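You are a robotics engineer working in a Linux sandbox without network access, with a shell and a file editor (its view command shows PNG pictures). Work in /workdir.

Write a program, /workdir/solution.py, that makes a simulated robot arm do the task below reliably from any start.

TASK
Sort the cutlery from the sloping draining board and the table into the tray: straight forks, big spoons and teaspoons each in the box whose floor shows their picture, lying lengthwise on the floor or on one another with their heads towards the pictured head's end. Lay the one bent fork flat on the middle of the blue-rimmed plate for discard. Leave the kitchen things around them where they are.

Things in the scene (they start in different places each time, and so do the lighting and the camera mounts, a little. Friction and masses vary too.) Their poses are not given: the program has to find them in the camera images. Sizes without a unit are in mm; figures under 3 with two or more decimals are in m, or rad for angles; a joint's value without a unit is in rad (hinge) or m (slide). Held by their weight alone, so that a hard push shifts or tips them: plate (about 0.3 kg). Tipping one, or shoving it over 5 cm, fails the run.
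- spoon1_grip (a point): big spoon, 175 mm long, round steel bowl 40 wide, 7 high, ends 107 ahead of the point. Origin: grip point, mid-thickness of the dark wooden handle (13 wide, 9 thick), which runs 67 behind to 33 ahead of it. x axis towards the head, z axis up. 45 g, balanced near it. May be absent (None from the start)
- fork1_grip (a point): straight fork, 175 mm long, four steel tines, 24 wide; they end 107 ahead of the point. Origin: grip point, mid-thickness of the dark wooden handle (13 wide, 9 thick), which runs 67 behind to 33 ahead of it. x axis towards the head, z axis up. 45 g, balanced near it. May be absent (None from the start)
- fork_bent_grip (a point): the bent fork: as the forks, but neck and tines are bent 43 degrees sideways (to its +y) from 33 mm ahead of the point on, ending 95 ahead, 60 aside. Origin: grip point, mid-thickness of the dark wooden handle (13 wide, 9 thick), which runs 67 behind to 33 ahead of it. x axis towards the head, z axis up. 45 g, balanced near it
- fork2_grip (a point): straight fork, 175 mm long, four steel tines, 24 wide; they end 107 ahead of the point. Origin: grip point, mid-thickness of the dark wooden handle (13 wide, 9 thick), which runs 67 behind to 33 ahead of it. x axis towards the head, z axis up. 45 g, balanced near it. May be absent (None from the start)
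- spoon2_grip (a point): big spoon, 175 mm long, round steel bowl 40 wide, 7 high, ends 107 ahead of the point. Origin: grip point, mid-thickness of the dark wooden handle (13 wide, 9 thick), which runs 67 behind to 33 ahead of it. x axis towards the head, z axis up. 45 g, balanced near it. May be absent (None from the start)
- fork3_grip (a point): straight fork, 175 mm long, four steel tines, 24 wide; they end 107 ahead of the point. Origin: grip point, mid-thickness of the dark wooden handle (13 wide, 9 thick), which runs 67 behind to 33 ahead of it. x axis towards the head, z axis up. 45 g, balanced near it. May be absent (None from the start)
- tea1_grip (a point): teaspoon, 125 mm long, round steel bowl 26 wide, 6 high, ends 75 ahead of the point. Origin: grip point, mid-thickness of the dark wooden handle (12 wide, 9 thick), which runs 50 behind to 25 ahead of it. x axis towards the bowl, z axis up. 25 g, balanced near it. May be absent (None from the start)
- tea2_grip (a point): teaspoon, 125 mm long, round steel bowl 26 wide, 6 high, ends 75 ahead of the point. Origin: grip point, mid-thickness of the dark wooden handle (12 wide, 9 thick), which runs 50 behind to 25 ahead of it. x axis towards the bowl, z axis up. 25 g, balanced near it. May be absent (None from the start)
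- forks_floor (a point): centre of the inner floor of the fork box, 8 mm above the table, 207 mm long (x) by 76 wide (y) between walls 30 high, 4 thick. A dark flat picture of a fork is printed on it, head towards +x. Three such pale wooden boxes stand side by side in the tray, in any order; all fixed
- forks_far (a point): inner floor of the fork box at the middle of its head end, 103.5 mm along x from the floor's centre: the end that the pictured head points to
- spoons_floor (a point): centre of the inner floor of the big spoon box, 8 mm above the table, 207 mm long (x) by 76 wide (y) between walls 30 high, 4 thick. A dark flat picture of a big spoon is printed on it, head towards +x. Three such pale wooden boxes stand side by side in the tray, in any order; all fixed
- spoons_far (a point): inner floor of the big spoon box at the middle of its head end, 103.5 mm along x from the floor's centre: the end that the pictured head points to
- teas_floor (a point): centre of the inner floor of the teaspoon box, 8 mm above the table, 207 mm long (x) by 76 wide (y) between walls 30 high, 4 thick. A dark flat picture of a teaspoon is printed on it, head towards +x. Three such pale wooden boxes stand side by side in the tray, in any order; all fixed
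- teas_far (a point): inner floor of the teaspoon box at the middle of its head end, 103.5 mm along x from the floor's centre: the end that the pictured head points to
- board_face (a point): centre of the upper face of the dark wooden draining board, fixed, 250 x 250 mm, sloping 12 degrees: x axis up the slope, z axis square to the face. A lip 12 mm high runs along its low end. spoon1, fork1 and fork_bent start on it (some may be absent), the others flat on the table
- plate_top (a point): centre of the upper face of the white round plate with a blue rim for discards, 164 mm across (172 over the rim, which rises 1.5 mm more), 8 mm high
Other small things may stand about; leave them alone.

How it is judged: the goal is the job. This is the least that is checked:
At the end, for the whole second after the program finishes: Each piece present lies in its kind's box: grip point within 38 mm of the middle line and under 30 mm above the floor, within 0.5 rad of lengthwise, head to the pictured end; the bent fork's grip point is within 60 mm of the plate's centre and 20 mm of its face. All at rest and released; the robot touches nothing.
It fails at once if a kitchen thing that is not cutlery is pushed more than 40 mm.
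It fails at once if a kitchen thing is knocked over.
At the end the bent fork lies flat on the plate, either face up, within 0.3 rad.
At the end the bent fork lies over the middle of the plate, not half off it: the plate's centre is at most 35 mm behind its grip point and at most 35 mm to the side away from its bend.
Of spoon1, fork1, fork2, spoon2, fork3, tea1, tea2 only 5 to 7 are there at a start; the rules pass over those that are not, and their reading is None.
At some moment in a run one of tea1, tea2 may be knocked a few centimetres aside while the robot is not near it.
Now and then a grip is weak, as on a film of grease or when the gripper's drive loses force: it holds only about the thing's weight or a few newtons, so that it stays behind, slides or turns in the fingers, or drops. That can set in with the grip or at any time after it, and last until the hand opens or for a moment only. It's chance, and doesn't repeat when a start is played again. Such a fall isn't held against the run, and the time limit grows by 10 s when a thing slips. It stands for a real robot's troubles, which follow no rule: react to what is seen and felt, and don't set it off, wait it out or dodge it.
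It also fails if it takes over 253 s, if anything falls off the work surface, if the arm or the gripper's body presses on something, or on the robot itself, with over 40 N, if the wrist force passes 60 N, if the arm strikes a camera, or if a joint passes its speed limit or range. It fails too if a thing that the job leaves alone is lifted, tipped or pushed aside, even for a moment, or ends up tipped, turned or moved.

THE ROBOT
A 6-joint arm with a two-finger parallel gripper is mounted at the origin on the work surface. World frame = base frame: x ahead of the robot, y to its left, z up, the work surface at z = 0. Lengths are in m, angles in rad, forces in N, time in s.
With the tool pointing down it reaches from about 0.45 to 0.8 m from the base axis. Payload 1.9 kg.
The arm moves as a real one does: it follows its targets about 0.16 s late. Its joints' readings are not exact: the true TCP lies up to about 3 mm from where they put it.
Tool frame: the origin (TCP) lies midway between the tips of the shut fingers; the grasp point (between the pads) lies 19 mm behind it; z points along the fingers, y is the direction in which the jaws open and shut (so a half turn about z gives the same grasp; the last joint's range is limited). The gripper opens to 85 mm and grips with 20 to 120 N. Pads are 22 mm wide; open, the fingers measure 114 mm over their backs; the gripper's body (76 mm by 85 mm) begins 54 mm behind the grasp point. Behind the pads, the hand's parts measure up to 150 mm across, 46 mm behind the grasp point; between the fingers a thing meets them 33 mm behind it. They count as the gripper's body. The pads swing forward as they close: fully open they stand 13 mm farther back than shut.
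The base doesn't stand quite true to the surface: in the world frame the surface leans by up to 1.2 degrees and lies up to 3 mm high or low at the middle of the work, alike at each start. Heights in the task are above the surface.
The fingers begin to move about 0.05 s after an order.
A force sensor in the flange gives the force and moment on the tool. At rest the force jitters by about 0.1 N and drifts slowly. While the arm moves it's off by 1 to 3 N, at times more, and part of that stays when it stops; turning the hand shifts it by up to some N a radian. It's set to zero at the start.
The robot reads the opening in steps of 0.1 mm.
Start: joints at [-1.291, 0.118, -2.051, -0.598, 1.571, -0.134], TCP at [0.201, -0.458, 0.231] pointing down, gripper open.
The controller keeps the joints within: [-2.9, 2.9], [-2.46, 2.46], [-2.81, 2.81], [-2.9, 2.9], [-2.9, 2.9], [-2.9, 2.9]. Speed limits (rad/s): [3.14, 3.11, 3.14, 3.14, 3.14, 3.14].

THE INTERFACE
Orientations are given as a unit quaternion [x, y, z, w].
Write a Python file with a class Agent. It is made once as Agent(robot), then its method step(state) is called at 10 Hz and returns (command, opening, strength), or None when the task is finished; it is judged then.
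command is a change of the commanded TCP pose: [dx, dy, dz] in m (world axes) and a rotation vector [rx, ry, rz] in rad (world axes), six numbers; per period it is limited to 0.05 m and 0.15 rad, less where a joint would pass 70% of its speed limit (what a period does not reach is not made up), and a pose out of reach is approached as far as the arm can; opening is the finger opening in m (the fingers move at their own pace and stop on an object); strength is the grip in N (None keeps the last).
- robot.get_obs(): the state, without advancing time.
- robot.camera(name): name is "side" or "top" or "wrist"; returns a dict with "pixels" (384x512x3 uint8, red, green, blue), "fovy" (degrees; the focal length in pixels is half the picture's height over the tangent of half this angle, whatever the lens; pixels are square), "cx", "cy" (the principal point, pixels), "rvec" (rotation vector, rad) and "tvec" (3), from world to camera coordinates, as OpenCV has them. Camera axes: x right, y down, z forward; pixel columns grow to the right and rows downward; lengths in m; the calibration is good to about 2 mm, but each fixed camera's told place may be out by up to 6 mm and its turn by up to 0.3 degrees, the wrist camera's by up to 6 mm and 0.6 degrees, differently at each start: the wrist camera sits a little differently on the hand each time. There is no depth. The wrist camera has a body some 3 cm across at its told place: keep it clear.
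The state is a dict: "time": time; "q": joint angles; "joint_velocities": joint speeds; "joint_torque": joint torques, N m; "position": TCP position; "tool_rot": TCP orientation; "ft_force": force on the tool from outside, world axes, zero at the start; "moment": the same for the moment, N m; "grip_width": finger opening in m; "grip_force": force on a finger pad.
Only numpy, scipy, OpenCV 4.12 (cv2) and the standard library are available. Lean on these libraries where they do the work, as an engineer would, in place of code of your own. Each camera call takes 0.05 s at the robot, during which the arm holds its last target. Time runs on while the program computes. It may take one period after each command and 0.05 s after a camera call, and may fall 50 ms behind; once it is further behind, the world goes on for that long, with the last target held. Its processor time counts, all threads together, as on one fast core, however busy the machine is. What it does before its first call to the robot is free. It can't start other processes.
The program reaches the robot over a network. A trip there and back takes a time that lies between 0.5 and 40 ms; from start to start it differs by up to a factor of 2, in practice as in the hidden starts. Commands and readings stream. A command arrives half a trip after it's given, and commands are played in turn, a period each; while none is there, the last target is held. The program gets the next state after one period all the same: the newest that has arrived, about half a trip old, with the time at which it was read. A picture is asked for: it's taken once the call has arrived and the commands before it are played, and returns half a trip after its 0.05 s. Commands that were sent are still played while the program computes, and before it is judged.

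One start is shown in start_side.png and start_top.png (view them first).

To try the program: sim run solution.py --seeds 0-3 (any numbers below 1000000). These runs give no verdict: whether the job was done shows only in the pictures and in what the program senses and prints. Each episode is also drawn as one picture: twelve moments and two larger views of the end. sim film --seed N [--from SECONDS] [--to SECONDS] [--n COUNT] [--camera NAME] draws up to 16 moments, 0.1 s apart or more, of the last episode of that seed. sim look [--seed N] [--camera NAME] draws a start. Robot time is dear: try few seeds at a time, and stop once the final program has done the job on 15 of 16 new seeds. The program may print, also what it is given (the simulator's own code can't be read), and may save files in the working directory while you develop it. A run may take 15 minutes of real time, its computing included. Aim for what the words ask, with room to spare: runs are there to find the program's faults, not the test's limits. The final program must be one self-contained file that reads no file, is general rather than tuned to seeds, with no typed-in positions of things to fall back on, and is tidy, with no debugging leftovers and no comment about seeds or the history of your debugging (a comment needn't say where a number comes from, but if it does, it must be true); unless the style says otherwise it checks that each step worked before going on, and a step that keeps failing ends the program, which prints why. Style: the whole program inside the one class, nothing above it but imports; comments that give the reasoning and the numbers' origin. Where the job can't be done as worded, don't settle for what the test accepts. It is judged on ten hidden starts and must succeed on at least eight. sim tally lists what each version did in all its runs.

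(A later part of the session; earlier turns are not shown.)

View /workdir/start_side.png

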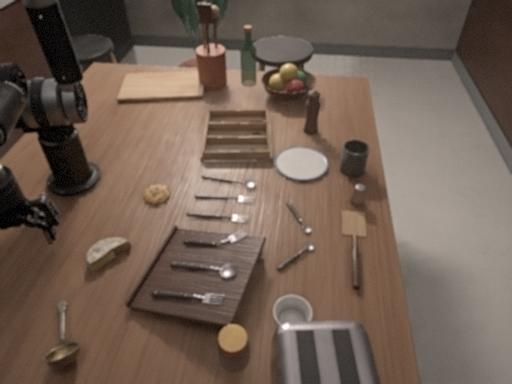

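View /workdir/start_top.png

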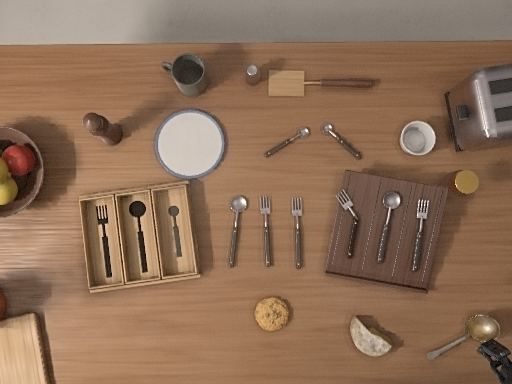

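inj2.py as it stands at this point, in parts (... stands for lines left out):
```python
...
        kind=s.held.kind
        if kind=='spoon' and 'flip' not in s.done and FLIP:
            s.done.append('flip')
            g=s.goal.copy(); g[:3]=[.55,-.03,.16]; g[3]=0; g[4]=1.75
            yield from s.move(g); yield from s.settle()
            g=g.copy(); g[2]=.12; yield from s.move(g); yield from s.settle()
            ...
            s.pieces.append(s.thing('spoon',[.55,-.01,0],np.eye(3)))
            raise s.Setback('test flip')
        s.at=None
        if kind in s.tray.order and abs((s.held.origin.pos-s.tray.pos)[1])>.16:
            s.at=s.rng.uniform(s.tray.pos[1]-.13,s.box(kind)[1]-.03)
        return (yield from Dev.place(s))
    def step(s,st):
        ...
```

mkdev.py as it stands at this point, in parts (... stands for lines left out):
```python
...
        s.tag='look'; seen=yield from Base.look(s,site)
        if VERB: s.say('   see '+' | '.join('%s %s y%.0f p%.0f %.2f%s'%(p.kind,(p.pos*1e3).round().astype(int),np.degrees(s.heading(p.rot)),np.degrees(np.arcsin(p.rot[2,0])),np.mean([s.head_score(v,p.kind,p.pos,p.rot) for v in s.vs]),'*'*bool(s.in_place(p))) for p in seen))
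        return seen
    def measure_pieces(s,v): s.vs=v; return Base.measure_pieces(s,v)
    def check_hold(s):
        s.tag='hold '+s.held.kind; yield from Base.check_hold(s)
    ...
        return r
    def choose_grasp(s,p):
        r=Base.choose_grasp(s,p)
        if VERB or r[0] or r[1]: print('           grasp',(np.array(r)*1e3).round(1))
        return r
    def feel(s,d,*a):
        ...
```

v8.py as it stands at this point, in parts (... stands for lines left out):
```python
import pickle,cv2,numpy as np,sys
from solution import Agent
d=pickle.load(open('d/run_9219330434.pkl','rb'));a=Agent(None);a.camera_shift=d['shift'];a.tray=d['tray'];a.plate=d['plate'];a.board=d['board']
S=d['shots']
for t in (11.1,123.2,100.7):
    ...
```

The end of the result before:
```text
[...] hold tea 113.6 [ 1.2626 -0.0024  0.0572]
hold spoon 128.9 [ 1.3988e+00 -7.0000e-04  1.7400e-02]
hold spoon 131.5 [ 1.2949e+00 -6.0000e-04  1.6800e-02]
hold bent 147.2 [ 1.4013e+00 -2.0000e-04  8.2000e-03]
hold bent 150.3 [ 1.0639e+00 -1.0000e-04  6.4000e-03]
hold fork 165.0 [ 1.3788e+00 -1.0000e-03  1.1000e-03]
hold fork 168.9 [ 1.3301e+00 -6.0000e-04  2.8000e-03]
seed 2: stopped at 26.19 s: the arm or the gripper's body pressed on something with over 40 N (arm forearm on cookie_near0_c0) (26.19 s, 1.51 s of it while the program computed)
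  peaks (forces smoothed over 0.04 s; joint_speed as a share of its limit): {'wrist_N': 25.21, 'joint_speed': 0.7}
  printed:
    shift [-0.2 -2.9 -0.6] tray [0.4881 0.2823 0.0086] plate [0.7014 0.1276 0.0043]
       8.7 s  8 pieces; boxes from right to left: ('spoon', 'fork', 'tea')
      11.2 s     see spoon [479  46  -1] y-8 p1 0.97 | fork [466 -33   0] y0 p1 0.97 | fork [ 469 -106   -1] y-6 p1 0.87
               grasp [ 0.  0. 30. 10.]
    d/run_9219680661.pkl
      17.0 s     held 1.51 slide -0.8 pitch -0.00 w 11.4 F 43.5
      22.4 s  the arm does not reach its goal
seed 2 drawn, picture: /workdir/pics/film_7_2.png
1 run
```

```bash
cd /workdir; python3 - <<'E'
s=open('inj2.py').read()
i=s.index("            g=s.goal.copy(); g[:3]=[.55,-.03,.16]"); j=s.index("        s.at=None\n        if kind in")
s=s[:i]+'''            g0=s.goal.copy(); g=s.hand_goal(np.array([.5,-.35,.3]),s.frame(-.6)); yield from s.move(g)
            g2=s.hand_goal(np.array([.62,-.47,.48]),s.frame(-.65,1.6)); yield from s.move(g2); yield from s.settle()
            s.robot.camera('side'); s.robot.camera('top')
            yield from s.move(g); yield from s.move(g0)
'''+s[j:]
open('inj2.py','w').write(s)
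E
python3 mkdev.py 1 inj2.py; rm d/run_92196*; sim run dev.py --seeds 2 | grep -v "feel True\|array\|held 1"
```

```text
seed 2: ran (129.51 s, 1.63 s of it while the program computed)
  peaks (forces smoothed over 0.04 s; joint_speed as a share of its limit): {'wrist_N': 26.86, 'joint_speed': 0.55}
  printed:
    shift [-0.2 -3.  -0.6] tray [0.4882 0.2823 0.0086] plate [0.7015 0.1276 0.0041]
       8.8 s  8 pieces; boxes from right to left: ('spoon', 'fork', 'tea')
      11.4 s     see spoon [479  46  -1] y-8 p0 0.97 | fork [467 -33  -1] y-0 p0 0.97 | fork [ 469 -106   -1] y-6 p1 0.87
               grasp [ 0.  0. 30. 10.]
    d/run_9219721387.pkl
      28.8 s  INJECT
      29.2 s  the spoon slipped out of the fingers
      31.2 s     see spoon [475 173   8] y5 p1 0.98*
      31.2 s  no loose piece where a spoon was expected
      33.5 s     see fork [467 -34  -2] y-0 p-0 0.99 | fork [ 470 -106   -1] y-6 p1 0.96
               grasp [ 0.  0. 30. 10.]
      40.6 s  INJECT
      41.0 s  the fork slipped out of the fingers
      43.0 s     see spoon [475 174  10] y5 p0 0.87* | fork [476 310  10] y1 p-0 0.73* | bent_flipped [489 196   1] y15 p-1 0.32
               grasp [11.   6.  20.  46.8]
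      53.0 s  missed the bent_flipped's handle: grip 0.0 mm
      55.3 s     see spoon [476 173   9] y5 p1 0.95* | fork [476 310   9] y1 p-0 0.67*
      55.3 s  no loose piece where a bent_flipped was expected
      59.0 s     see tea [657 -16   0] y-68 p-0 0.91
               grasp [ 0.  0. 30. 10.]
      66.9 s  INJECT
      67.3 s  the tea slipped out of the fingers
      69.3 s     see 
      69.3 s  no loose piece where a tea was expected
      72.2 s     see fork [ 470 -106   -2] y-6 p0 0.99 | spoon [ 445 -223   34] y1 p12 0.76
               grasp [ 0.  0. 30. 10.]
      79.7 s  INJECT
      80.1 s  the fork slipped out of the fingers
      82.0 s     see spoon [475 174  10] y5 p0 0.88* | fork [476 310  10] y1 p-0 0.71*
      82.0 s  no loose piece where a fork was expected
      85.1 s     see spoon [ 446 -224   33] y1 p12 0.98 | fork [ 436 -300   33] y-5 p12 0.99 | bent [ 439 -377   35] y-10 p13 0.93
               grasp [ 0.  0. 30. 10.]
      92.8 s  INJECT
      93.2 s  the spoon slipped out of the fingers
      95.1 s     see spoon [476 174   9] y6 p0 0.96* | fork [476 310  10] y1 p1 0.68*
      95.1 s  no loose piece where a spoon was expected
      98.9 s     see tea [ 672 -206   -1] y65 p0 0.97
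               grasp [ 0.  0. 30. 10.]
     107.7 s  INJECT
     108.1 s  the tea slipped out of the fingers
     110.1 s     see tea [523 313  29] y-0 p10 0.97 | bent_flipped [550 231  24] y35 p27 0.18
               grasp [ 0.  -6.  20.  20.8]
     114.2 s  missed the tea's handle: grip 0.0 mm
     116.7 s     see tea [523 313  29] y0 p11 0.99 | spoon [475 175  10] y6 p1 0.83*
               grasp [ 0.  -6.  20.  20.9]
     120.8 s  missed the tea's handle: grip 0.0 mm
     123.3 s     see tea [523 313  29] y0 p10 0.99 | spoon [476 175  11] y5 p-0 0.82* | bent [617 141  -4] y-99 p-29 0.31
               grasp [ 0.  -6.  20.  20.6]
     127.7 s  missed the tea's handle: grip 0.0 mm
     128.2 s  stopping: 4 attempts in a row have failed
seed 2 drawn, picture: /workdir/pics/film_8_2.png
1 run
```

```bash
cd /workdir; python3 - <<'E'
import pickle,cv2
d=pickle.load(open('d/run_9219721387.pkl','rb'))
s=[s for s in d['shots'] if s[0]=='side'][0]
cv2.imwrite('pics/o.png',cv2.resize(s[1]['pixels'][:,:,::-1],None,fx=2.5,fy=2.5,interpolation=cv2.INTER_CUBIC))
E
python3 show.py d/run_9219721387.pkl 42.3 43 69.3 81.3 82 95.1 109.4 110.1 123.3
```

View /workdir/pics/w.png

View /workdir/pics/o.png

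View /workdir/pics/film_8_2.png

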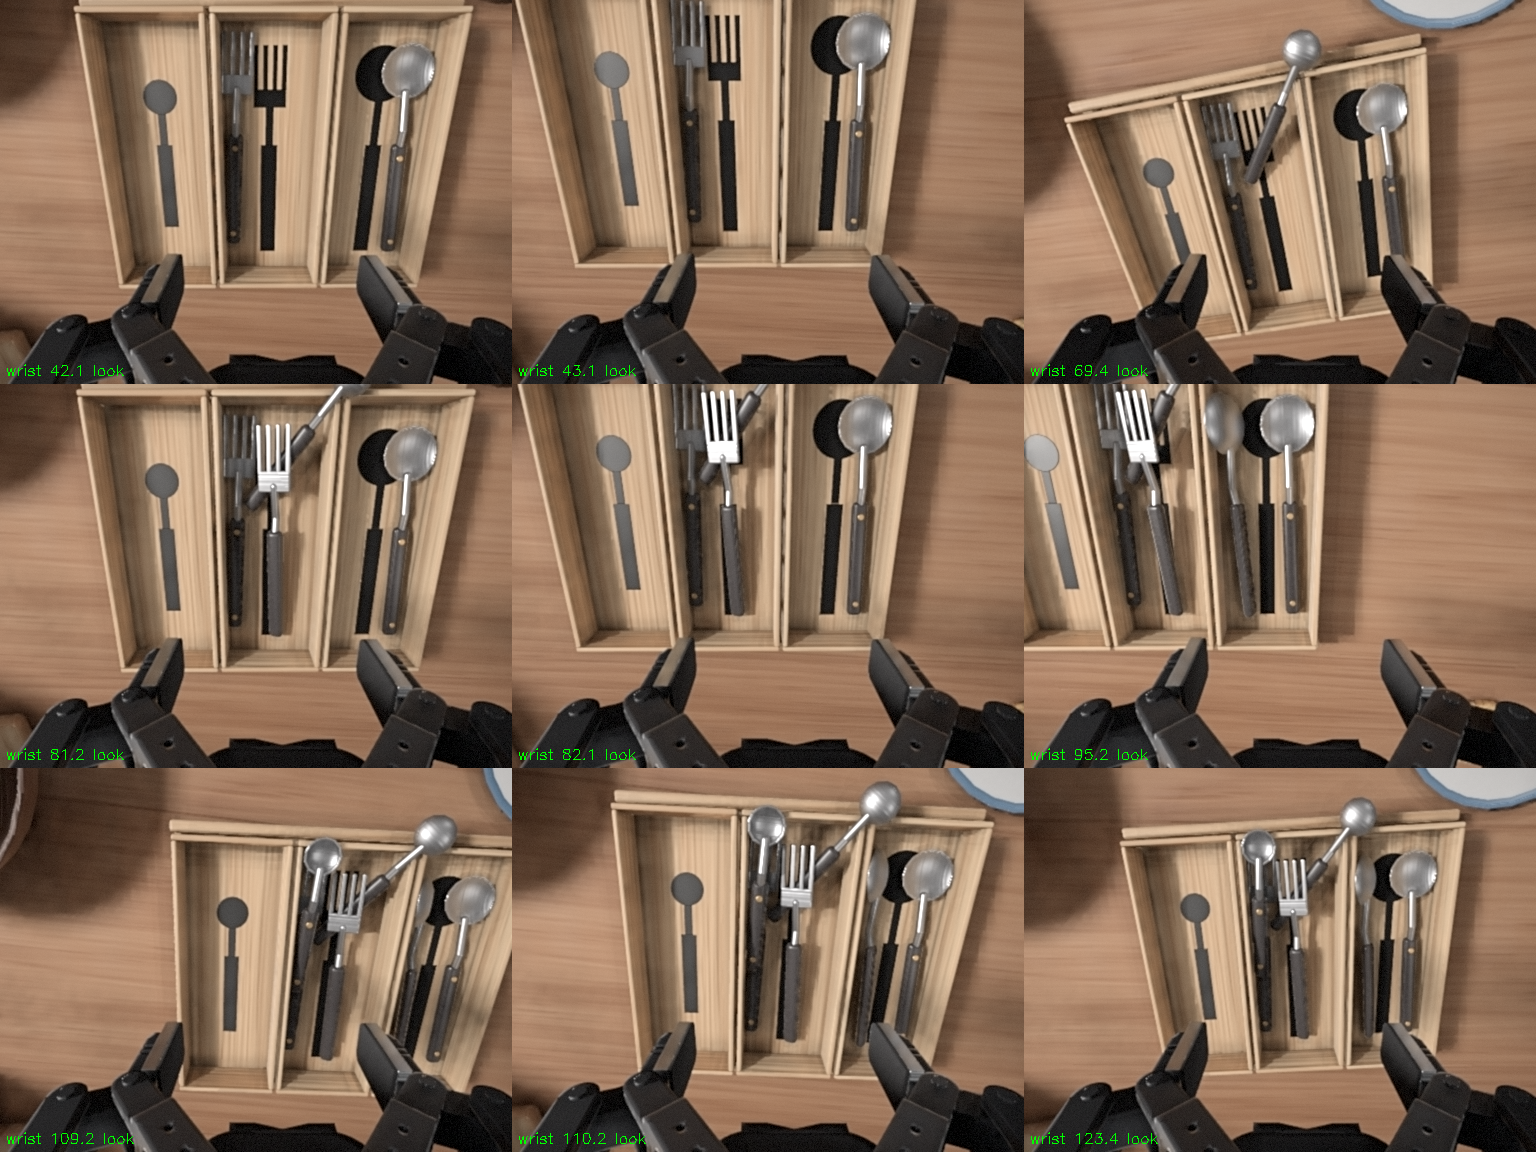

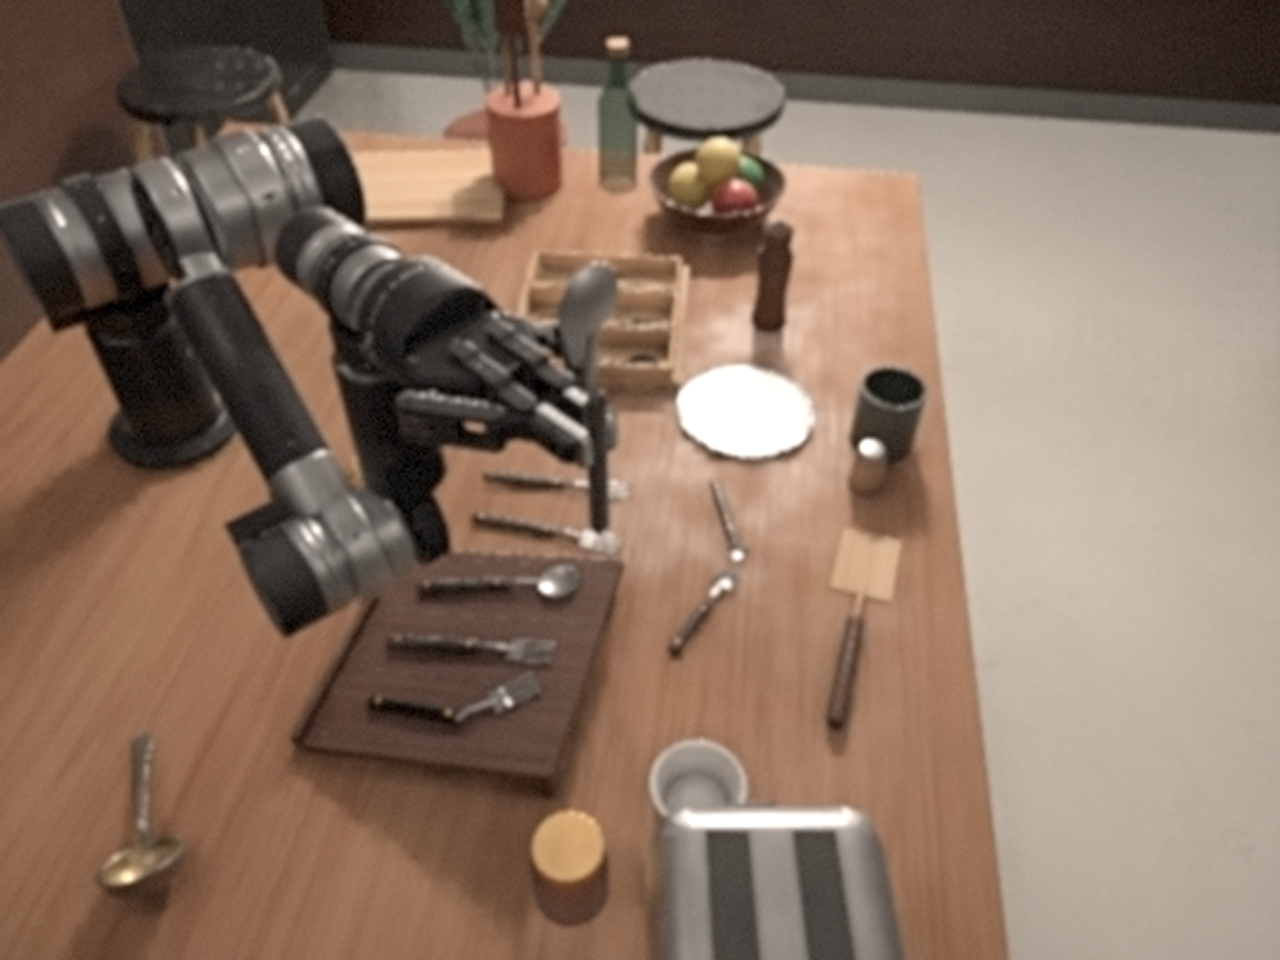

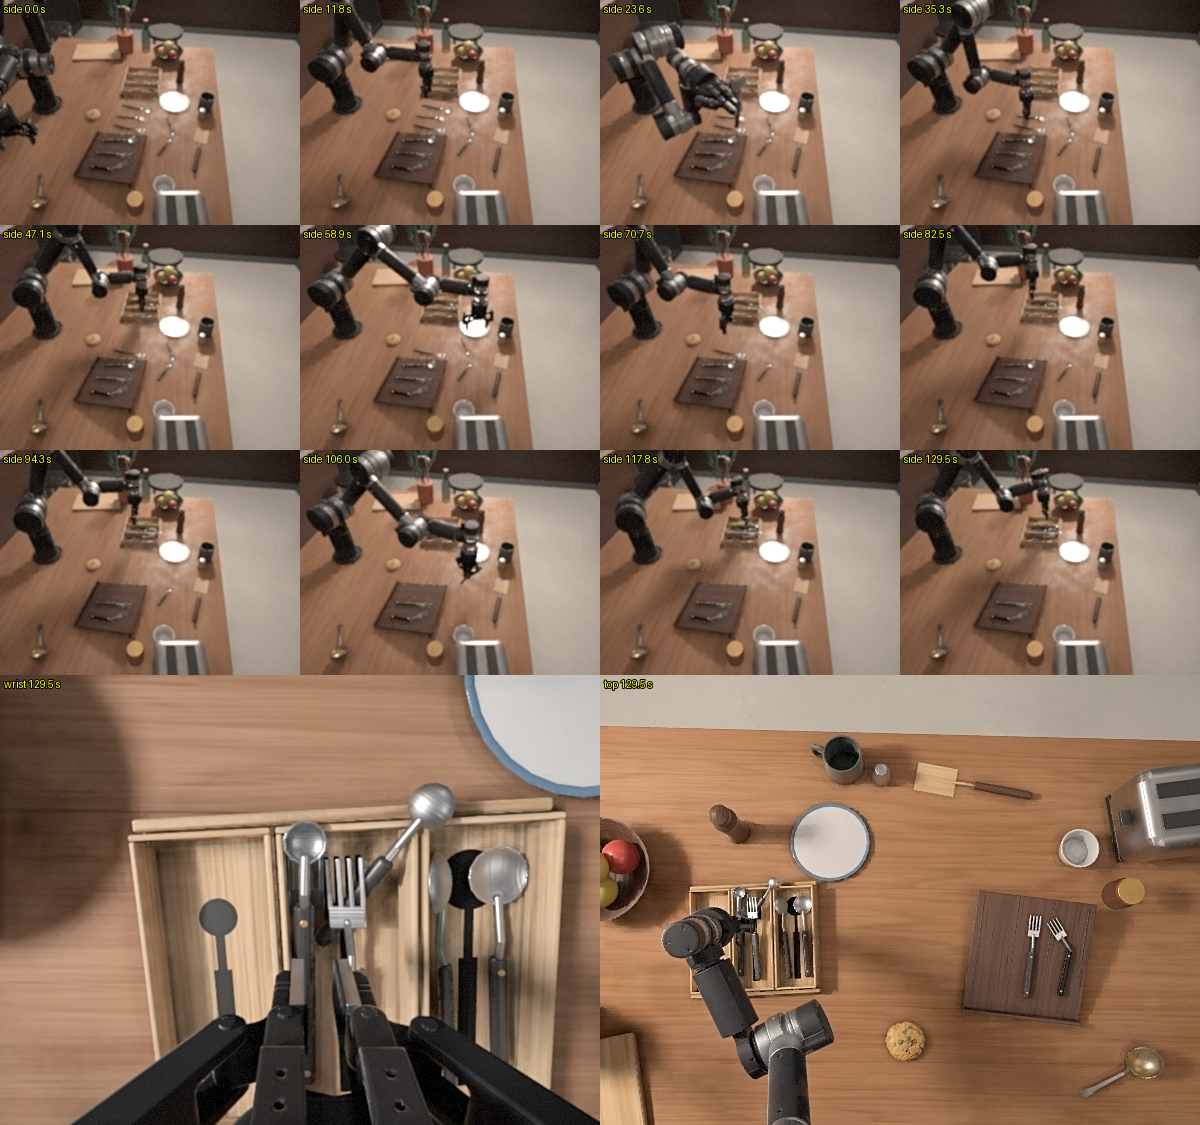

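```bash
cd /workdir; python3 - <<'E'
s=open('solution.py').read()
def rep(a,b):
    global s
    assert a in s,a
    s=s.replace(a,b)
def between(a,b,new):
    global s
    i=s.index(a); j=s.index(b,i); s=s[:i]+new+s[j:]
between('    def sort(self','        if self.sorted_pieces().total() < wanted:','''    def sort(self, wanted):
        """Moves strays until a last inspection finds none."""
        failed_at = []

        def failures(piece):
            return sum(np.linalg.norm(piece.pos - pos) < 0.05 for pos in failed_at)

        while True:
            if not self.strays() and self.time_left() > 12:  # an inspection takes under 10 s
                yield from self.inspect(wanted)
            if not self.strays():
                break
            # Nearest the tray first, so that few pieces are carried over loose ones, but a
            # stubborn one last.
            stray = min(self.strays(), key=lambda p: (failures(p) >= 2,
                                                      np.linalg.norm(p.pos - self.tray.pos)))
            if failures(stray) >= self.TRIES:
                raise self.GiveUp(f"{failures(stray)} attempts on the {stray.kind} have failed")
            if self.time_left() < 12:
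                raise self.GiveUp("no time left for another piece")
            try:
                yield from self.transfer(stray)
            except self.Setback as reason:
                self.say(str(reason))
                failed_at.append(stray.pos)
                yield from self.recover()
''')
rep("    TRIES = 4           # failures in a row after which the program gives up","    TRIES = 5           # failures of one step after which the program gives up")
rep('''        slide, side, self.opening, clear_above = self.choose_grasp(piece)
        normal = piece.rot[:, 2]
        # Fingertips level with the handle's underside.
        tips = piece.pos + piece.rot @ [slide, side, -self.HANDLE_HALF_THICKNESS]
        yield from self.move(self.hand_goal(tips + (clear_above + 0.025) * normal, piece.rot))
        yield from self.move(self.hand_goal(tips + clear_above * normal, piece.rot))
        # The pads swing up to 1 mm forward as they close, and would wedge against the ground.
        yield from self.feel(-normal, clear_above + 0.007, 0.0016)
''','''        grasp = self.choose_grasp(piece)
        if grasp.wall_room < 0:
            yield from self.drag_clear(piece)
            raise self.Setback(f"the {piece.kind} lay too near a wall; dragged it away")
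        self.opening, normal = grasp.opening, piece.rot[:, 2]
        # Fingertips level with the handle's underside.
        tips = piece.pos + piece.rot @ [grasp.slide, grasp.side, -self.HANDLE_HALF_THICKNESS]
        yield from self.move(self.hand_goal(tips + (grasp.clear + 0.025) * normal, piece.rot))
        yield from self.move(self.hand_goal(tips + grasp.clear * normal, piece.rot))
        # The pads swing up to 1 mm forward as they close, and would wedge against the ground.
        yield from self.feel(-normal, grasp.clear + 0.007, 0.0016)
''')
rep("slide=slide, pitch=0.0, origin=piece)","slide=grasp.slide, pitch=0.0, origin=piece)")
between('    def place(self','        if not (yield from self.feel(-self.UP, gap','''    def drag_clear(self, piece):
        """Presses the shut fingers on a handle and draws it away from the nearest wall."""
        local = (self.walls() - piece.pos) @ piece.rot
        beside = local[np.abs(local[:, 0]) < 2 * self.PAD_HALF_WIDTH, 1]
        wall = min(beside, key=abs, default=1.0)
        away = -np.sign(wall) * piece.rot[:, 1]
        tips = piece.pos + away * np.clip(self.FINGER_THICKNESS + 0.002 - abs(wall), 0, 0.009)
        self.opening = 0.0
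        for height in (0.05, 0.012):
            yield from self.move(self.hand_goal(tips + height * self.UP, piece.rot))
        if (yield from self.feel(-self.UP, 0.014, 0.0)):
            yield from self.settle(exact=False)
            lifted = self.state["ft_force"][2]
            for step in range(34):
                # Hold about 8 N, at a third of the gain that the touch's stiffness allows.
                press = np.clip((8 - self.state["ft_force"][2] + lifted) / 42000, -0.001, 0.0003)
                yield from self.command(self.shifted(away * 0.0008 * (step >= 8) - press * self.UP))

    def place(self):
        """Lays the held piece down where it belongs; returns the pose it should have there."""
        target, pile = self.destination(self.held.kind)

        def over_target(height, turn=0.0, aside=0.0):
            rot = target.rot @ self.frame(turn)
            tips = (target.pos + aside * target.rot[:, 1] + height * self.UP
                    + rot @ [self.held.slide, 0, -self.HANDLE_HALF_THICKNESS])
            return self.hand_goal(tips, rot @ self.frame(0.0, -self.held.pitch))

        if self.held.kind in self.tray.order:
            # Cross the tray low and crosswise: a piece that falls then lies on top of the
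            # walls, easy to grasp, instead of tumbling into a corner of the wrong box.
            height = self.WALL_HEIGHT + 0.018 + self.ENDS["fork"][1] * abs(np.sin(self.held.pitch))
            height = max([height] + [p.pos[2] - self.tray.pos[2] + 0.035 for p in self.strays()
                                     if self.over_tray(p.pos, 0.05)])
            turn = 1.3 if self.goal[3] - self.heading(target.rot) > 0.5 else -1.3
            here, there = (np.array([self.goal[:3], target.pos]) - self.tray.pos) @ target.rot[:, 1]
            outside = 1.5 * self.BOX_PITCH + 0.05
            yield from self.move(over_target(height, turn, np.clip(here, -outside, outside) - there))
            yield from self.move(over_target(height, turn))
            yield from self.move(over_target(height))
        else:
            yield from self.move(over_target(self.CARRY_HEIGHT - target.pos[2]))
        yield from self.check_hold()
        # 7 mm covers the error of the height as seen; a tilted pad reaches lower.
        gap = pile + 0.007 + self.PAD_HALF_WIDTH * abs(np.sin(self.held.pitch))
        yield from self.move(over_target(gap))
''')
between('    def choose_grasp','    # ------------------------------------------------------------------ where','''    def choose_grasp(self, piece):
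        """The grasp with the most room for the fingers, near the balance point if possible.

        It has offsets along and across the handle, an opening, the room left to the tray's
        walls, and the height above the handle's underside from which to feel the way down.
        """
        walls = self.walls()
        local = (np.vstack([walls, self.obstacles(piece)]) - piece.pos) @ piece.rot
        near = (local[:, 2] > -0.002) & (np.abs(local[:, :2]).max(axis=1) < 0.1)
        local, is_wall = local[near], np.flatnonzero(near) < len(walls)
        # Low things only meet the thin pad, taller ones the finger behind it too.
        tall = local[:, 2] > 0.007
        finger = np.where(tall, self.FINGER_THICKNESS, self.PAD_THICKNESS)
        rear, front = self.rivets(piece.kind)
        grasps = []
        for slide, opening, side in itertools.product(
                np.r_[0, np.arange(rear + 0.01, front, 0.006)], (0.030, 0.025, 0.020),
                (0.0, -0.002, 0.002, -0.005, 0.005)):
            play = opening / 2 - abs(side) - self.HANDLE_HALF_WIDTH
            if play < 0.001:
                continue
            room = np.maximum(np.abs(local[:, 0] - slide) - self.PAD_HALF_WIDTH,
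                              np.abs(local[:, 1] - side) - opening / 2 - finger)
            wall_room = room[is_wall & tall].min(initial=1.0)
            top = local[room < 0.004, 2].max(initial=self.HANDLE_HALF_THICKNESS - 0.003)
            # Other pieces may give way to a finger; a wall will not.
            merit = min(room.min(initial=play), 0.008) - 0.08 * abs(slide) + 5 * min(wall_room, 0)
            grasps.append(SimpleNamespace(
                merit=merit, slide=slide, side=side, opening=opening, wall_room=wall_room,
                clear=top + self.HANDLE_HALF_THICKNESS + 0.004))
        return max(grasps, key=lambda grasp: grasp.merit)

    def walls(self):
        """Points along both edges of the tops of the boxes' 4 mm walls."""
        edges = np.vstack([self.rectangle(self.BOX_HALF_LENGTH + t, self.BOX_HALF_WIDTH + t).edge
                           for t in (0.0, 0.004)]) + self.WALL_HEIGHT * self.UP
        return np.vstack([self.posed(edges, self.box(kind), self.tray.rot)
                          for kind in self.tray.order])

    def obstacles(self, piece):
        """Points along the tops of the other things that a finger could land on."""
        points = [self.plate.pos + self.circle(self.PLATE_RADIUS).edge]
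        if self.board.sloped:
            rim = self.rectangle(self.BOARD_HALF_SIZE, self.BOARD_HALF_SIZE).edge
            rim[rim[:, 0] < 0.001 - self.BOARD_HALF_SIZE, 2] = self.LIP_HEIGHT
            points.append(self.posed(rim, self.board.pos, self.board.rot))
        points += [self.posed(self.shapes[p.kind].edge + self.HANDLE_HALF_THICKNESS * self.UP,
                              p.pos, p.rot) for p in self.pieces if p is not piece]
        return np.vstack(points)

''')
rep('''            yield from self.settle(exact=False)
            lifted = self.state["ft_force"][2]
''','''            lifted = self.state["ft_force"][2]
''')
rep('''            in_tray = np.all(np.abs((peak - self.tray.pos) @ self.tray.rot)[:2]
                             < [self.BOX_HALF_LENGTH, 1.5 * self.BOX_PITCH])
''','')
rep("if not (in_tray or on_plate) and","if not (self.over_tray(peak) or on_plate) and")
rep('''    def over_board(self''','''    def over_tray(self, point, margin=0.0):
        return np.all(np.abs((point - self.tray.pos) @ self.tray.rot)[:2] - margin
                      < [self.BOX_HALF_LENGTH, 1.5 * self.BOX_PITCH])

    def over_board(self''')
rep("not any(self.coincide(piece, other) for other in pieces)","all(self.apart(piece, other) > 0.012 for other in pieces)")
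between('    def coincide','    def fit_from_above','''    def apart(self, piece, other):
        """The median distance, seen from above, from a piece's outline to another's."""
        mine, theirs = (self.posed(self.shapes[p.kind].edge, p.pos, p.rot)[:, :2]
                        for p in (piece, other))
        return np.median(np.linalg.norm(mine[:, None] - theirs, axis=-1).min(axis=1))

''')
between('    def head_score','    # ------------------------------------------------------------------ top','''    def edge_score(self, view, part, pos, rot, gap):
        """0 to 1: how much of an outline lies on a change of colour, whichever way."""
        step = self.rise_across(view, "rgb", part, pos, rot, gap)
        step = np.abs(step[..., 1]) + 1.5 * np.abs(step[..., 0] - step[..., 2])
        return np.minimum(step / 60, 1).mean(axis=-1)

    def head_score(self, view, kind, pos, rot, gap=0.0017):
        """0 to 1: steel within the head's outline, and an edge along it."""
        shape = self.shapes[kind]
        return (view.sample("steel", self.posed(shape.steel, pos, rot)).mean(axis=-1)
                * self.edge_score(view, shape.head, pos, rot, gap))

    def handle_score(self, view, kind, pos, rot, gap):
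        """0 to 1: dark wood along the handle's middle, and an edge along its outline."""
        shape = self.shapes[kind]
        return (view.sample("handle", self.posed(shape.spine, pos, rot)).mean(axis=-1)
                * self.edge_score(view, shape.handle, pos, rot, gap))

''')
rep('''                                  * np.clip((light - 55) / 35, 0, 1))
''','''                                  * np.clip((light - 55) / 35, 0, 1))
            self.cues["handle"] = (np.clip((35 - self.cues["warm"]) / 15, 0, 1)
                                   * np.clip((150 - light) / 40, 0, 1))
''')
rep('''            edge=edge, normal=normal, steel=inner,
''','''            edge=edge, normal=normal, steel=inner,
            spine=np.outer(np.linspace(tail + 4, joint - 4, 12), [0.001, 0, 0]),
''')
between('    def look(self','    @staticmethod\n    def find_rivets','''    def look(self, site):
        """Measures the pieces around a site and brings the list of pieces up to date."""
        shots = yield from self.stereo(site.pos, self.heading(site.rot), self.LOOK_HEIGHT)
        views = self.wrist_views(shots)
        seen = self.measure_by_rivets(views)
        if site.kind in self.shapes and not any(p is site for p in self.recognised(seen)):
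            # Only the upper face has rivets, and a piece that fell may have turned over.
            seen += self.measure_by_outline(views, site, seen)
        known = self.recognised(seen)
        # Close by, a piece that is not seen has gone, unless it was in place: it may be covered.
        self.pieces = seen + [
            old for old in self.pieces if not any(old is p for p in known)
            and (self.in_place(old) or np.linalg.norm(old.pos - site.pos) > 0.04)]
        return seen

    def recognised(self, seen):
        """The listed pieces that pair up with those just seen. A guess's kind may be wrong."""
        far = 0.05
        cost = np.full((len(self.pieces), len(seen)), far)
        for (i, old), (j, new) in itertools.product(enumerate(self.pieces), enumerate(seen)):
            if old.kind == new.kind or not (old.measured or self.in_place(new)):
                cost[i, j] = min(np.linalg.norm(old.pos - new.pos), far)
        return [self.pieces[i] for i, j in zip(*linear_sum_assignment(cost)) if cost[i, j] < far]

''')
rep('''            mass = cv2.moments(''','''            if max(patch[[0, -1]].max(), patch[:, [0, -1]].max()) > 0.7 * spot[row, column]:
                continue  # a streak, such as the floor between two tines
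            mass = cv2.moments(''')
rep("def measure_pieces(self, views)","def measure_by_rivets(self, views)")
rep("            if score > 0.25 and not spots & used:","            # A piece in its box may be half covered; a stray is acted on and must be sure.\n            if score > (0.3 if self.in_place(piece) else 0.45) and not spots & used:")
rep('''    def lying_frame(self''','''    def measure_by_outline(self, views, site, seen):
        """The piece near a site, other than those seen, whose outline fits both views best."""
        view = views[0]
        cells = site.pos + self.grid(*[np.arange(-0.2, 0.2, 0.006)] * 2, [0.01])
        heads = cells[(view.sample("steel", cells) > 0.6)
                      & np.all(np.abs(view.project(cells) - view.centre) < view.centre, axis=1)]
        kinds = [k for k in self.shapes if self.family(k) == self.family(site.kind)]
        fits = [fit for kind in kinds for fit in self.fit_outline(views, kind, heads, seen)]
        fits = [(score, piece) for score, piece in fits
                if score > 0.35 and all(self.apart(piece, p) > 0.004 for p in seen)]
        return [max(fits, key=lambda fit: fit[0])[1]] if fits else []

    def fit_outline(self, views, kind, heads, seen):
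        """Scored poses for a piece with its head at one of the given points."""
        shape = self.shapes[kind]

        def pose(p):  # p: the head's x, y and z, then yaw and pitch
            rot = self.frame(p[..., 3], p[..., 4])
            return p[..., :3] - rot @ shape.steel.mean(axis=0), rot

        def score(p, gap, views=views):
            pos, rot = pose(p)
            return np.mean([self.head_score(view, kind, pos, rot, gap)
                            * self.handle_score(view, kind, pos, rot, gap) for view in views], axis=0)

        # First lying level in one view, and only where the handle's middle is dark...
        yaws = np.radians(np.arange(0, 360, 4))
        spines = self.posed(shape.spine[::3] - shape.steel.mean(axis=0), heads[:, None],
                            self.frame(yaws))
        if not len(heads):
            return []
        head, yaw = np.nonzero(views[0].sample("handle", spines).mean(axis=-1) > 0.6)
        rough = np.c_[heads[head], yaws[yaw], 0 * yaw][::len(yaw) // 6000 + 1]
        if not len(rough):
            return []
        tried, fits = list(seen), []
        for start in rough[np.argsort(-score(rough, 0.004, views[:1]))[:80]]:
            guess = self.thing(kind, *pose(start))
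            if len(fits) == 4 or any(self.apart(guess, other) < 0.005 for other in tried):
                continue
            tried.append(guess)
            # ...then at every height along that view's ray and every pitch, in both views.
            ray = start[:3] - views[0].origin
            poses = np.array([[*(start[:3] + ray * (z - start[2]) / ray[2]), start[3] + turn, pitch]
                              for z, turn, pitch in self.grid(np.arange(0, 0.075, 0.006),
                                                              np.arange(-0.12, 0.13, 0.04),
                                                              np.arange(-0.45, 0.46, 0.15))])
            best = poses[score(poses, 0.003).argmax()]
            for gap in (0.003, 0.0012):
                best, value = self.polish(lambda p: score(p, gap), best,
                                          np.array([1, 1, 2, 10, 30]) * gap, 0.1)
            pos, rot = pose(best)
            fits.append((value, self.thing(kind, pos, self.lying_frame(rot[:, 0], pos), True)))
        return fits

    def lying_frame(self''')
rep('''        spines = self.posed(shape.spine[::3] - shape.steel.mean(axis=0), heads[:, None],
                            self.frame(yaws))
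        if not len(heads):
            return []
''','''        spines = self.posed(shape.spine[::3] - shape.steel.mean(axis=0), heads[:, None],
                            self.frame(yaws))
''')
rep('''        kinds = [k for k in self.shapes if self.family(k) == self.family(site.kind)]
''','''        if not len(heads):
            return []
        kinds = [k for k in self.shapes if self.family(k) == self.family(site.kind)]
''')
rep('''            values = cv2.remap(image, pixels.reshape(-1, *pixels.shape[-2:]), None,
                               cv2.INTER_LINEAR, borderMode=cv2.BORDER_REPLICATE)
''','''            pixels = pixels.reshape(-1, *pixels.shape[-2:])
            values = np.concatenate([  # remap takes fewer than 32767 rows at a time
                cv2.remap(image, pixels[row:row + 30000], None, cv2.INTER_LINEAR,
                          borderMode=cv2.BORDER_REPLICATE) for row in range(0, len(pixels), 30000)])
''')
open('solution.py','w').write(s)
s=open('mkdev.py').read()
s=s.replace("def measure_pieces(s,v): s.vs=v; return Base.measure_pieces(s,v)","""def measure_by_rivets(s,v): s.vs=v; return Base.measure_by_rivets(s,v)
    def fit_outline(s,*a):
        r=Base.fit_outline(s,*a); print('           outline',[(round(float(x),2),p.kind,(p.pos*1e3).round().tolist()) for x,p in r]); return r""")
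s=s.replace("if VERB or r[0] or r[1]: print('           grasp',(np.array(r)*1e3).round(1))","if r.slide or r.side or r.clear>.011: print('           grasp',{k:round(float(v)*1e3,1) for k,v in vars(r).items()})")
open('mkdev.py','w').write(s)
E
cat > t_out.py <<'E'
import pickle,cv2,numpy as np,sys,time
from solution import Agent
def test(cases):
  ims=[]
  for f,t,kind,pos in cases:
    d=pickle.load(open(f,'rb'));a=Agent(None);a.camera_shift=d['shift'];a.tray=d['tray'];a.plate=d['plate'];a.board=d['board']
    S=d['shots']; i=min(range(len(S)),key=lambda i:abs(S[i][2]['time']-t)); V=a.wrist_views([S[i-1][1],S[i][1]])
    seen=a.measure_by_rivets(V)
    if kind[0]=='-': kind=kind[1:]; seen=[p for p in seen if p.kind!=kind]
    fo=a.fit_outline
    def ff(*k): r=fo(*k); print('   ',[(round(float(x),2),(p.pos*1e3).round().tolist(),round(p.rot[2,0],2)) for x,p in r]); return r
    a.fit_outline=ff; t0=time.process_time()
    print(t,kind,[(p.kind,(p.pos*1e3).round().tolist()) for p in seen])
    new=a.measure_by_outline(V,a.thing(kind,pos or [*S[i][2]['position'][:2],.008],np.eye(3)),seen); print('   t',round(time.process_time()-t0,2))
    im=S[i][1]['pixels'][:,:,::-1].copy()
    for L,c in((seen,(0,255,0)),(new,(0,0,255))):
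        for p in L:
            for u in V[1].project(a.posed(a.shapes[p.kind].edge,p.pos,p.rot)): cv2.circle(im,tuple(np.round(u).astype(int)),1,c,-1)
    ims.append(im)
  while len(ims)%3: ims.append(ims[0]*0)
  cv2.imwrite('pics/w.png',np.vstack([np.hstack(ims[i:i+3]) for i in range(0,len(ims),3)]))
if __name__=='__main__':
  A='d/run_9219721387.pkl';B='d/run_9219330434.pkl'
  test([(A,43,'tea',0),(A,69.4,'tea',0),(A,82.1,'fork',0),(A,95.2,'spoon',0),(A,110.2,'bent',0),(A,85.1,'-bent',0),(B,156,'-bent',0),(B,123.2,'-spoon',0),(B,40.6,'-fork',0),(B,177.3,'spoon',0),(B,177.3,'fork',0),(B,177.3,'tea',0)])
E
python3 t_out.py
```

View /workdir/pics/w.png

```text
43 tea [('spoon', [475.0, 174.0, 10.0]), ('fork', [476.0, 310.0, 10.0])]
    [(0.89, [472.0, 368.0, 6.0], np.float64(-0.1)), (0.1, [222.0, 402.0, 20.0], np.float64(0.34)), (0.38, [494.0, 174.0, 5.0], np.float64(0.04)), (0.31, [501.0, 210.0, 84.0], np.float64(-0.24))]
   t 0.24
69.4 tea []
    [(0.66, [557.0, 272.0, 24.0], np.float64(0.29)), (0.33, [496.0, 182.0, 24.0], np.float64(-0.14)), (0.13, [611.0, 64.0, 19.0], np.float64(-0.32)), (0.31, [501.0, 187.0, 41.0], np.float64(-0.11))]
   t 0.23
82.1 fork [('spoon', [475.0, 174.0, 10.0]), ('fork', [476.0, 310.0, 10.0])]
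    [(0.71, [469.0, 278.0, 18.0], np.float64(0.11)), (0.36, [479.0, 173.0, 9.0], np.float64(-0.1)), (0.71, [469.0, 278.0, 19.0], np.float64(0.13)), (0.07, [221.0, 400.0, 25.0], np.float64(0.3))]
   t 0.28
95.2 spoon [('spoon', [476.0, 174.0, 9.0]), ('fork', [476.0, 310.0, 10.0])]
    [(0.29, [480.0, 190.0, -9.0], np.float64(0.32)), (0.36, [465.0, 279.0, 12.0], np.float64(0.11)), (0.29, [463.0, 281.0, 12.0], np.float64(0.16)), (0.63, [476.0, 175.0, 9.0], np.float64(0.03))]
   t 0.27
110.2 bent [('tea', [523.0, 313.0, 29.0])]
    [(0.14, [513.0, 287.0, 49.0], np.float64(-0.26)), (0.14, [488.0, 191.0, 16.0], np.float64(0.05)), (0.11, [476.0, 272.0, 12.0], np.float64(0.19)), (0.15, [492.0, 280.0, 20.0], np.float64(0.0))]
    [(0.3, [481.0, 312.0, 18.0], np.float64(0.24)), (0.14, [473.0, 290.0, 10.0], np.float64(-0.17)), (0.24, [507.0, 315.0, 35.0], np.float64(0.47)), (0.12, [511.0, 309.0, 39.0], np.float64(-0.46))]
   t 0.48
85.1 bent [('spoon', [446.0, -224.0, 33.0]), ('fork', [436.0, -300.0, 33.0])]
    [(0.61, [439.0, -377.0, 34.0], np.float64(0.21)), (0.06, [298.0, -66.0, 27.0], np.float64(-0.06)), (0.09, [455.0, -234.0, 29.0], np.float64(0.05)), (0.48, [438.0, -380.0, 30.0], np.float64(0.16))]
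    [(0.04, [196.0, -56.0, 28.0], np.float64(0.38)), (0.08, [464.0, -220.0, 33.0], np.float64(-0.37)), (0.07, [455.0, -223.0, 20.0], np.float64(0.42)), (0.09, [443.0, -301.0, 26.0], np.float64(-0.02))]
   t 0.54
156 bent []
    [(0.48, [690.0, 146.0, 9.0], np.float64(0.2)), (0.45, [690.0, 146.0, 8.0], np.float64(0.16)), (0.08, [603.0, 239.0, 34.0], np.float64(-0.16)), (0.12, [769.0, 195.0, 23.0], np.float64(-0.37))]
    [(0.09, [615.0, 237.0, 52.0], np.float64(-0.16)), (0.14, [719.0, 162.0, 7.0], np.float64(-0.02)), (0.11, [630.0, 138.0, 19.0], np.float64(-0.21)), (0.09, [755.0, 119.0, 35.0], np.float64(-0.51))]
   t 0.67
123.2 spoon [('fork', [435.0, -392.0, 32.0])]
    [(0.31, [453.0, -240.0, 34.0], np.float64(0.26)), (0.1, [526.0, -470.0, 4.0], np.float64(0.47)), (0.07, [228.0, -81.0, 43.0], np.float64(0.27)), (0.09, [527.0, -482.0, -6.0], np.float64(0.44))]
   t 0.33
40.6 fork [('tea', [658.0, -25.0, -1.0])]
    [(0.73, [577.0, 23.0, -3.0], np.float64(0.01)), (0.19, [617.0, 229.0, 13.0], np.float64(-0.08)), (0.23, [760.0, 96.0, -38.0], np.float64(0.48)), (0.22, [617.0, 207.0, 14.0], np.float64(0.28))]
   t 0.32
177.3 spoon [('tea', [466.0, 274.0, 9.0]), ('tea', [467.0, 300.0, 10.0]), ('fork', [447.0, 367.0, 18.0]), ('fork', [448.0, 356.0, 10.0]), ('spoon', [468.0, 208.0, 11.0]), ('fork', [446.0, 381.0, 11.0])]
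    [(0.26, [470.0, 211.0, 17.0], np.float64(0.05)), (0.2, [444.0, 358.0, 18.0], np.float64(0.37)), (0.25, [472.0, 197.0, 14.0], np.float64(0.02)), (0.18, [454.0, 273.0, -28.0], np.float64(0.56))]
   t 0.34
177.3 fork [('tea', [466.0, 274.0, 9.0]), ('tea', [467.0, 300.0, 10.0]), ('fork', [447.0, 367.0, 18.0]), ('fork', [448.0, 356.0, 10.0]), ('spoon', [468.0, 208.0, 11.0]), ('fork', [446.0, 381.0, 11.0])]
    [(0.2, [452.0, 376.0, 5.0], np.float64(0.43)), (0.22, [459.0, 361.0, 27.0], np.float64(0.58)), (0.21, [475.0, 197.0, 11.0], np.float64(-0.11)), (0.23, [453.0, 378.0, 30.0], np.float64(-0.4))]
   t 0.29
177.3 tea [('tea', [466.0, 274.0, 9.0]), ('tea', [467.0, 300.0, 10.0]), ('fork', [447.0, 367.0, 18.0]), ('fork', [448.0, 356.0, 10.0]), ('spoon', [468.0, 208.0, 11.0]), ('fork', [446.0, 381.0, 11.0])]
    [(0.24, [488.0, 211.0, 16.0], np.float64(0.04)), (0.23, [467.0, 285.0, 8.0], np.float64(0.15)), (0.2, [466.0, 292.0, 8.0], np.float64(-0.0)), (0.3, [469.0, 363.0, 32.0], np.float64(-0.58))]
   t 0.29
```

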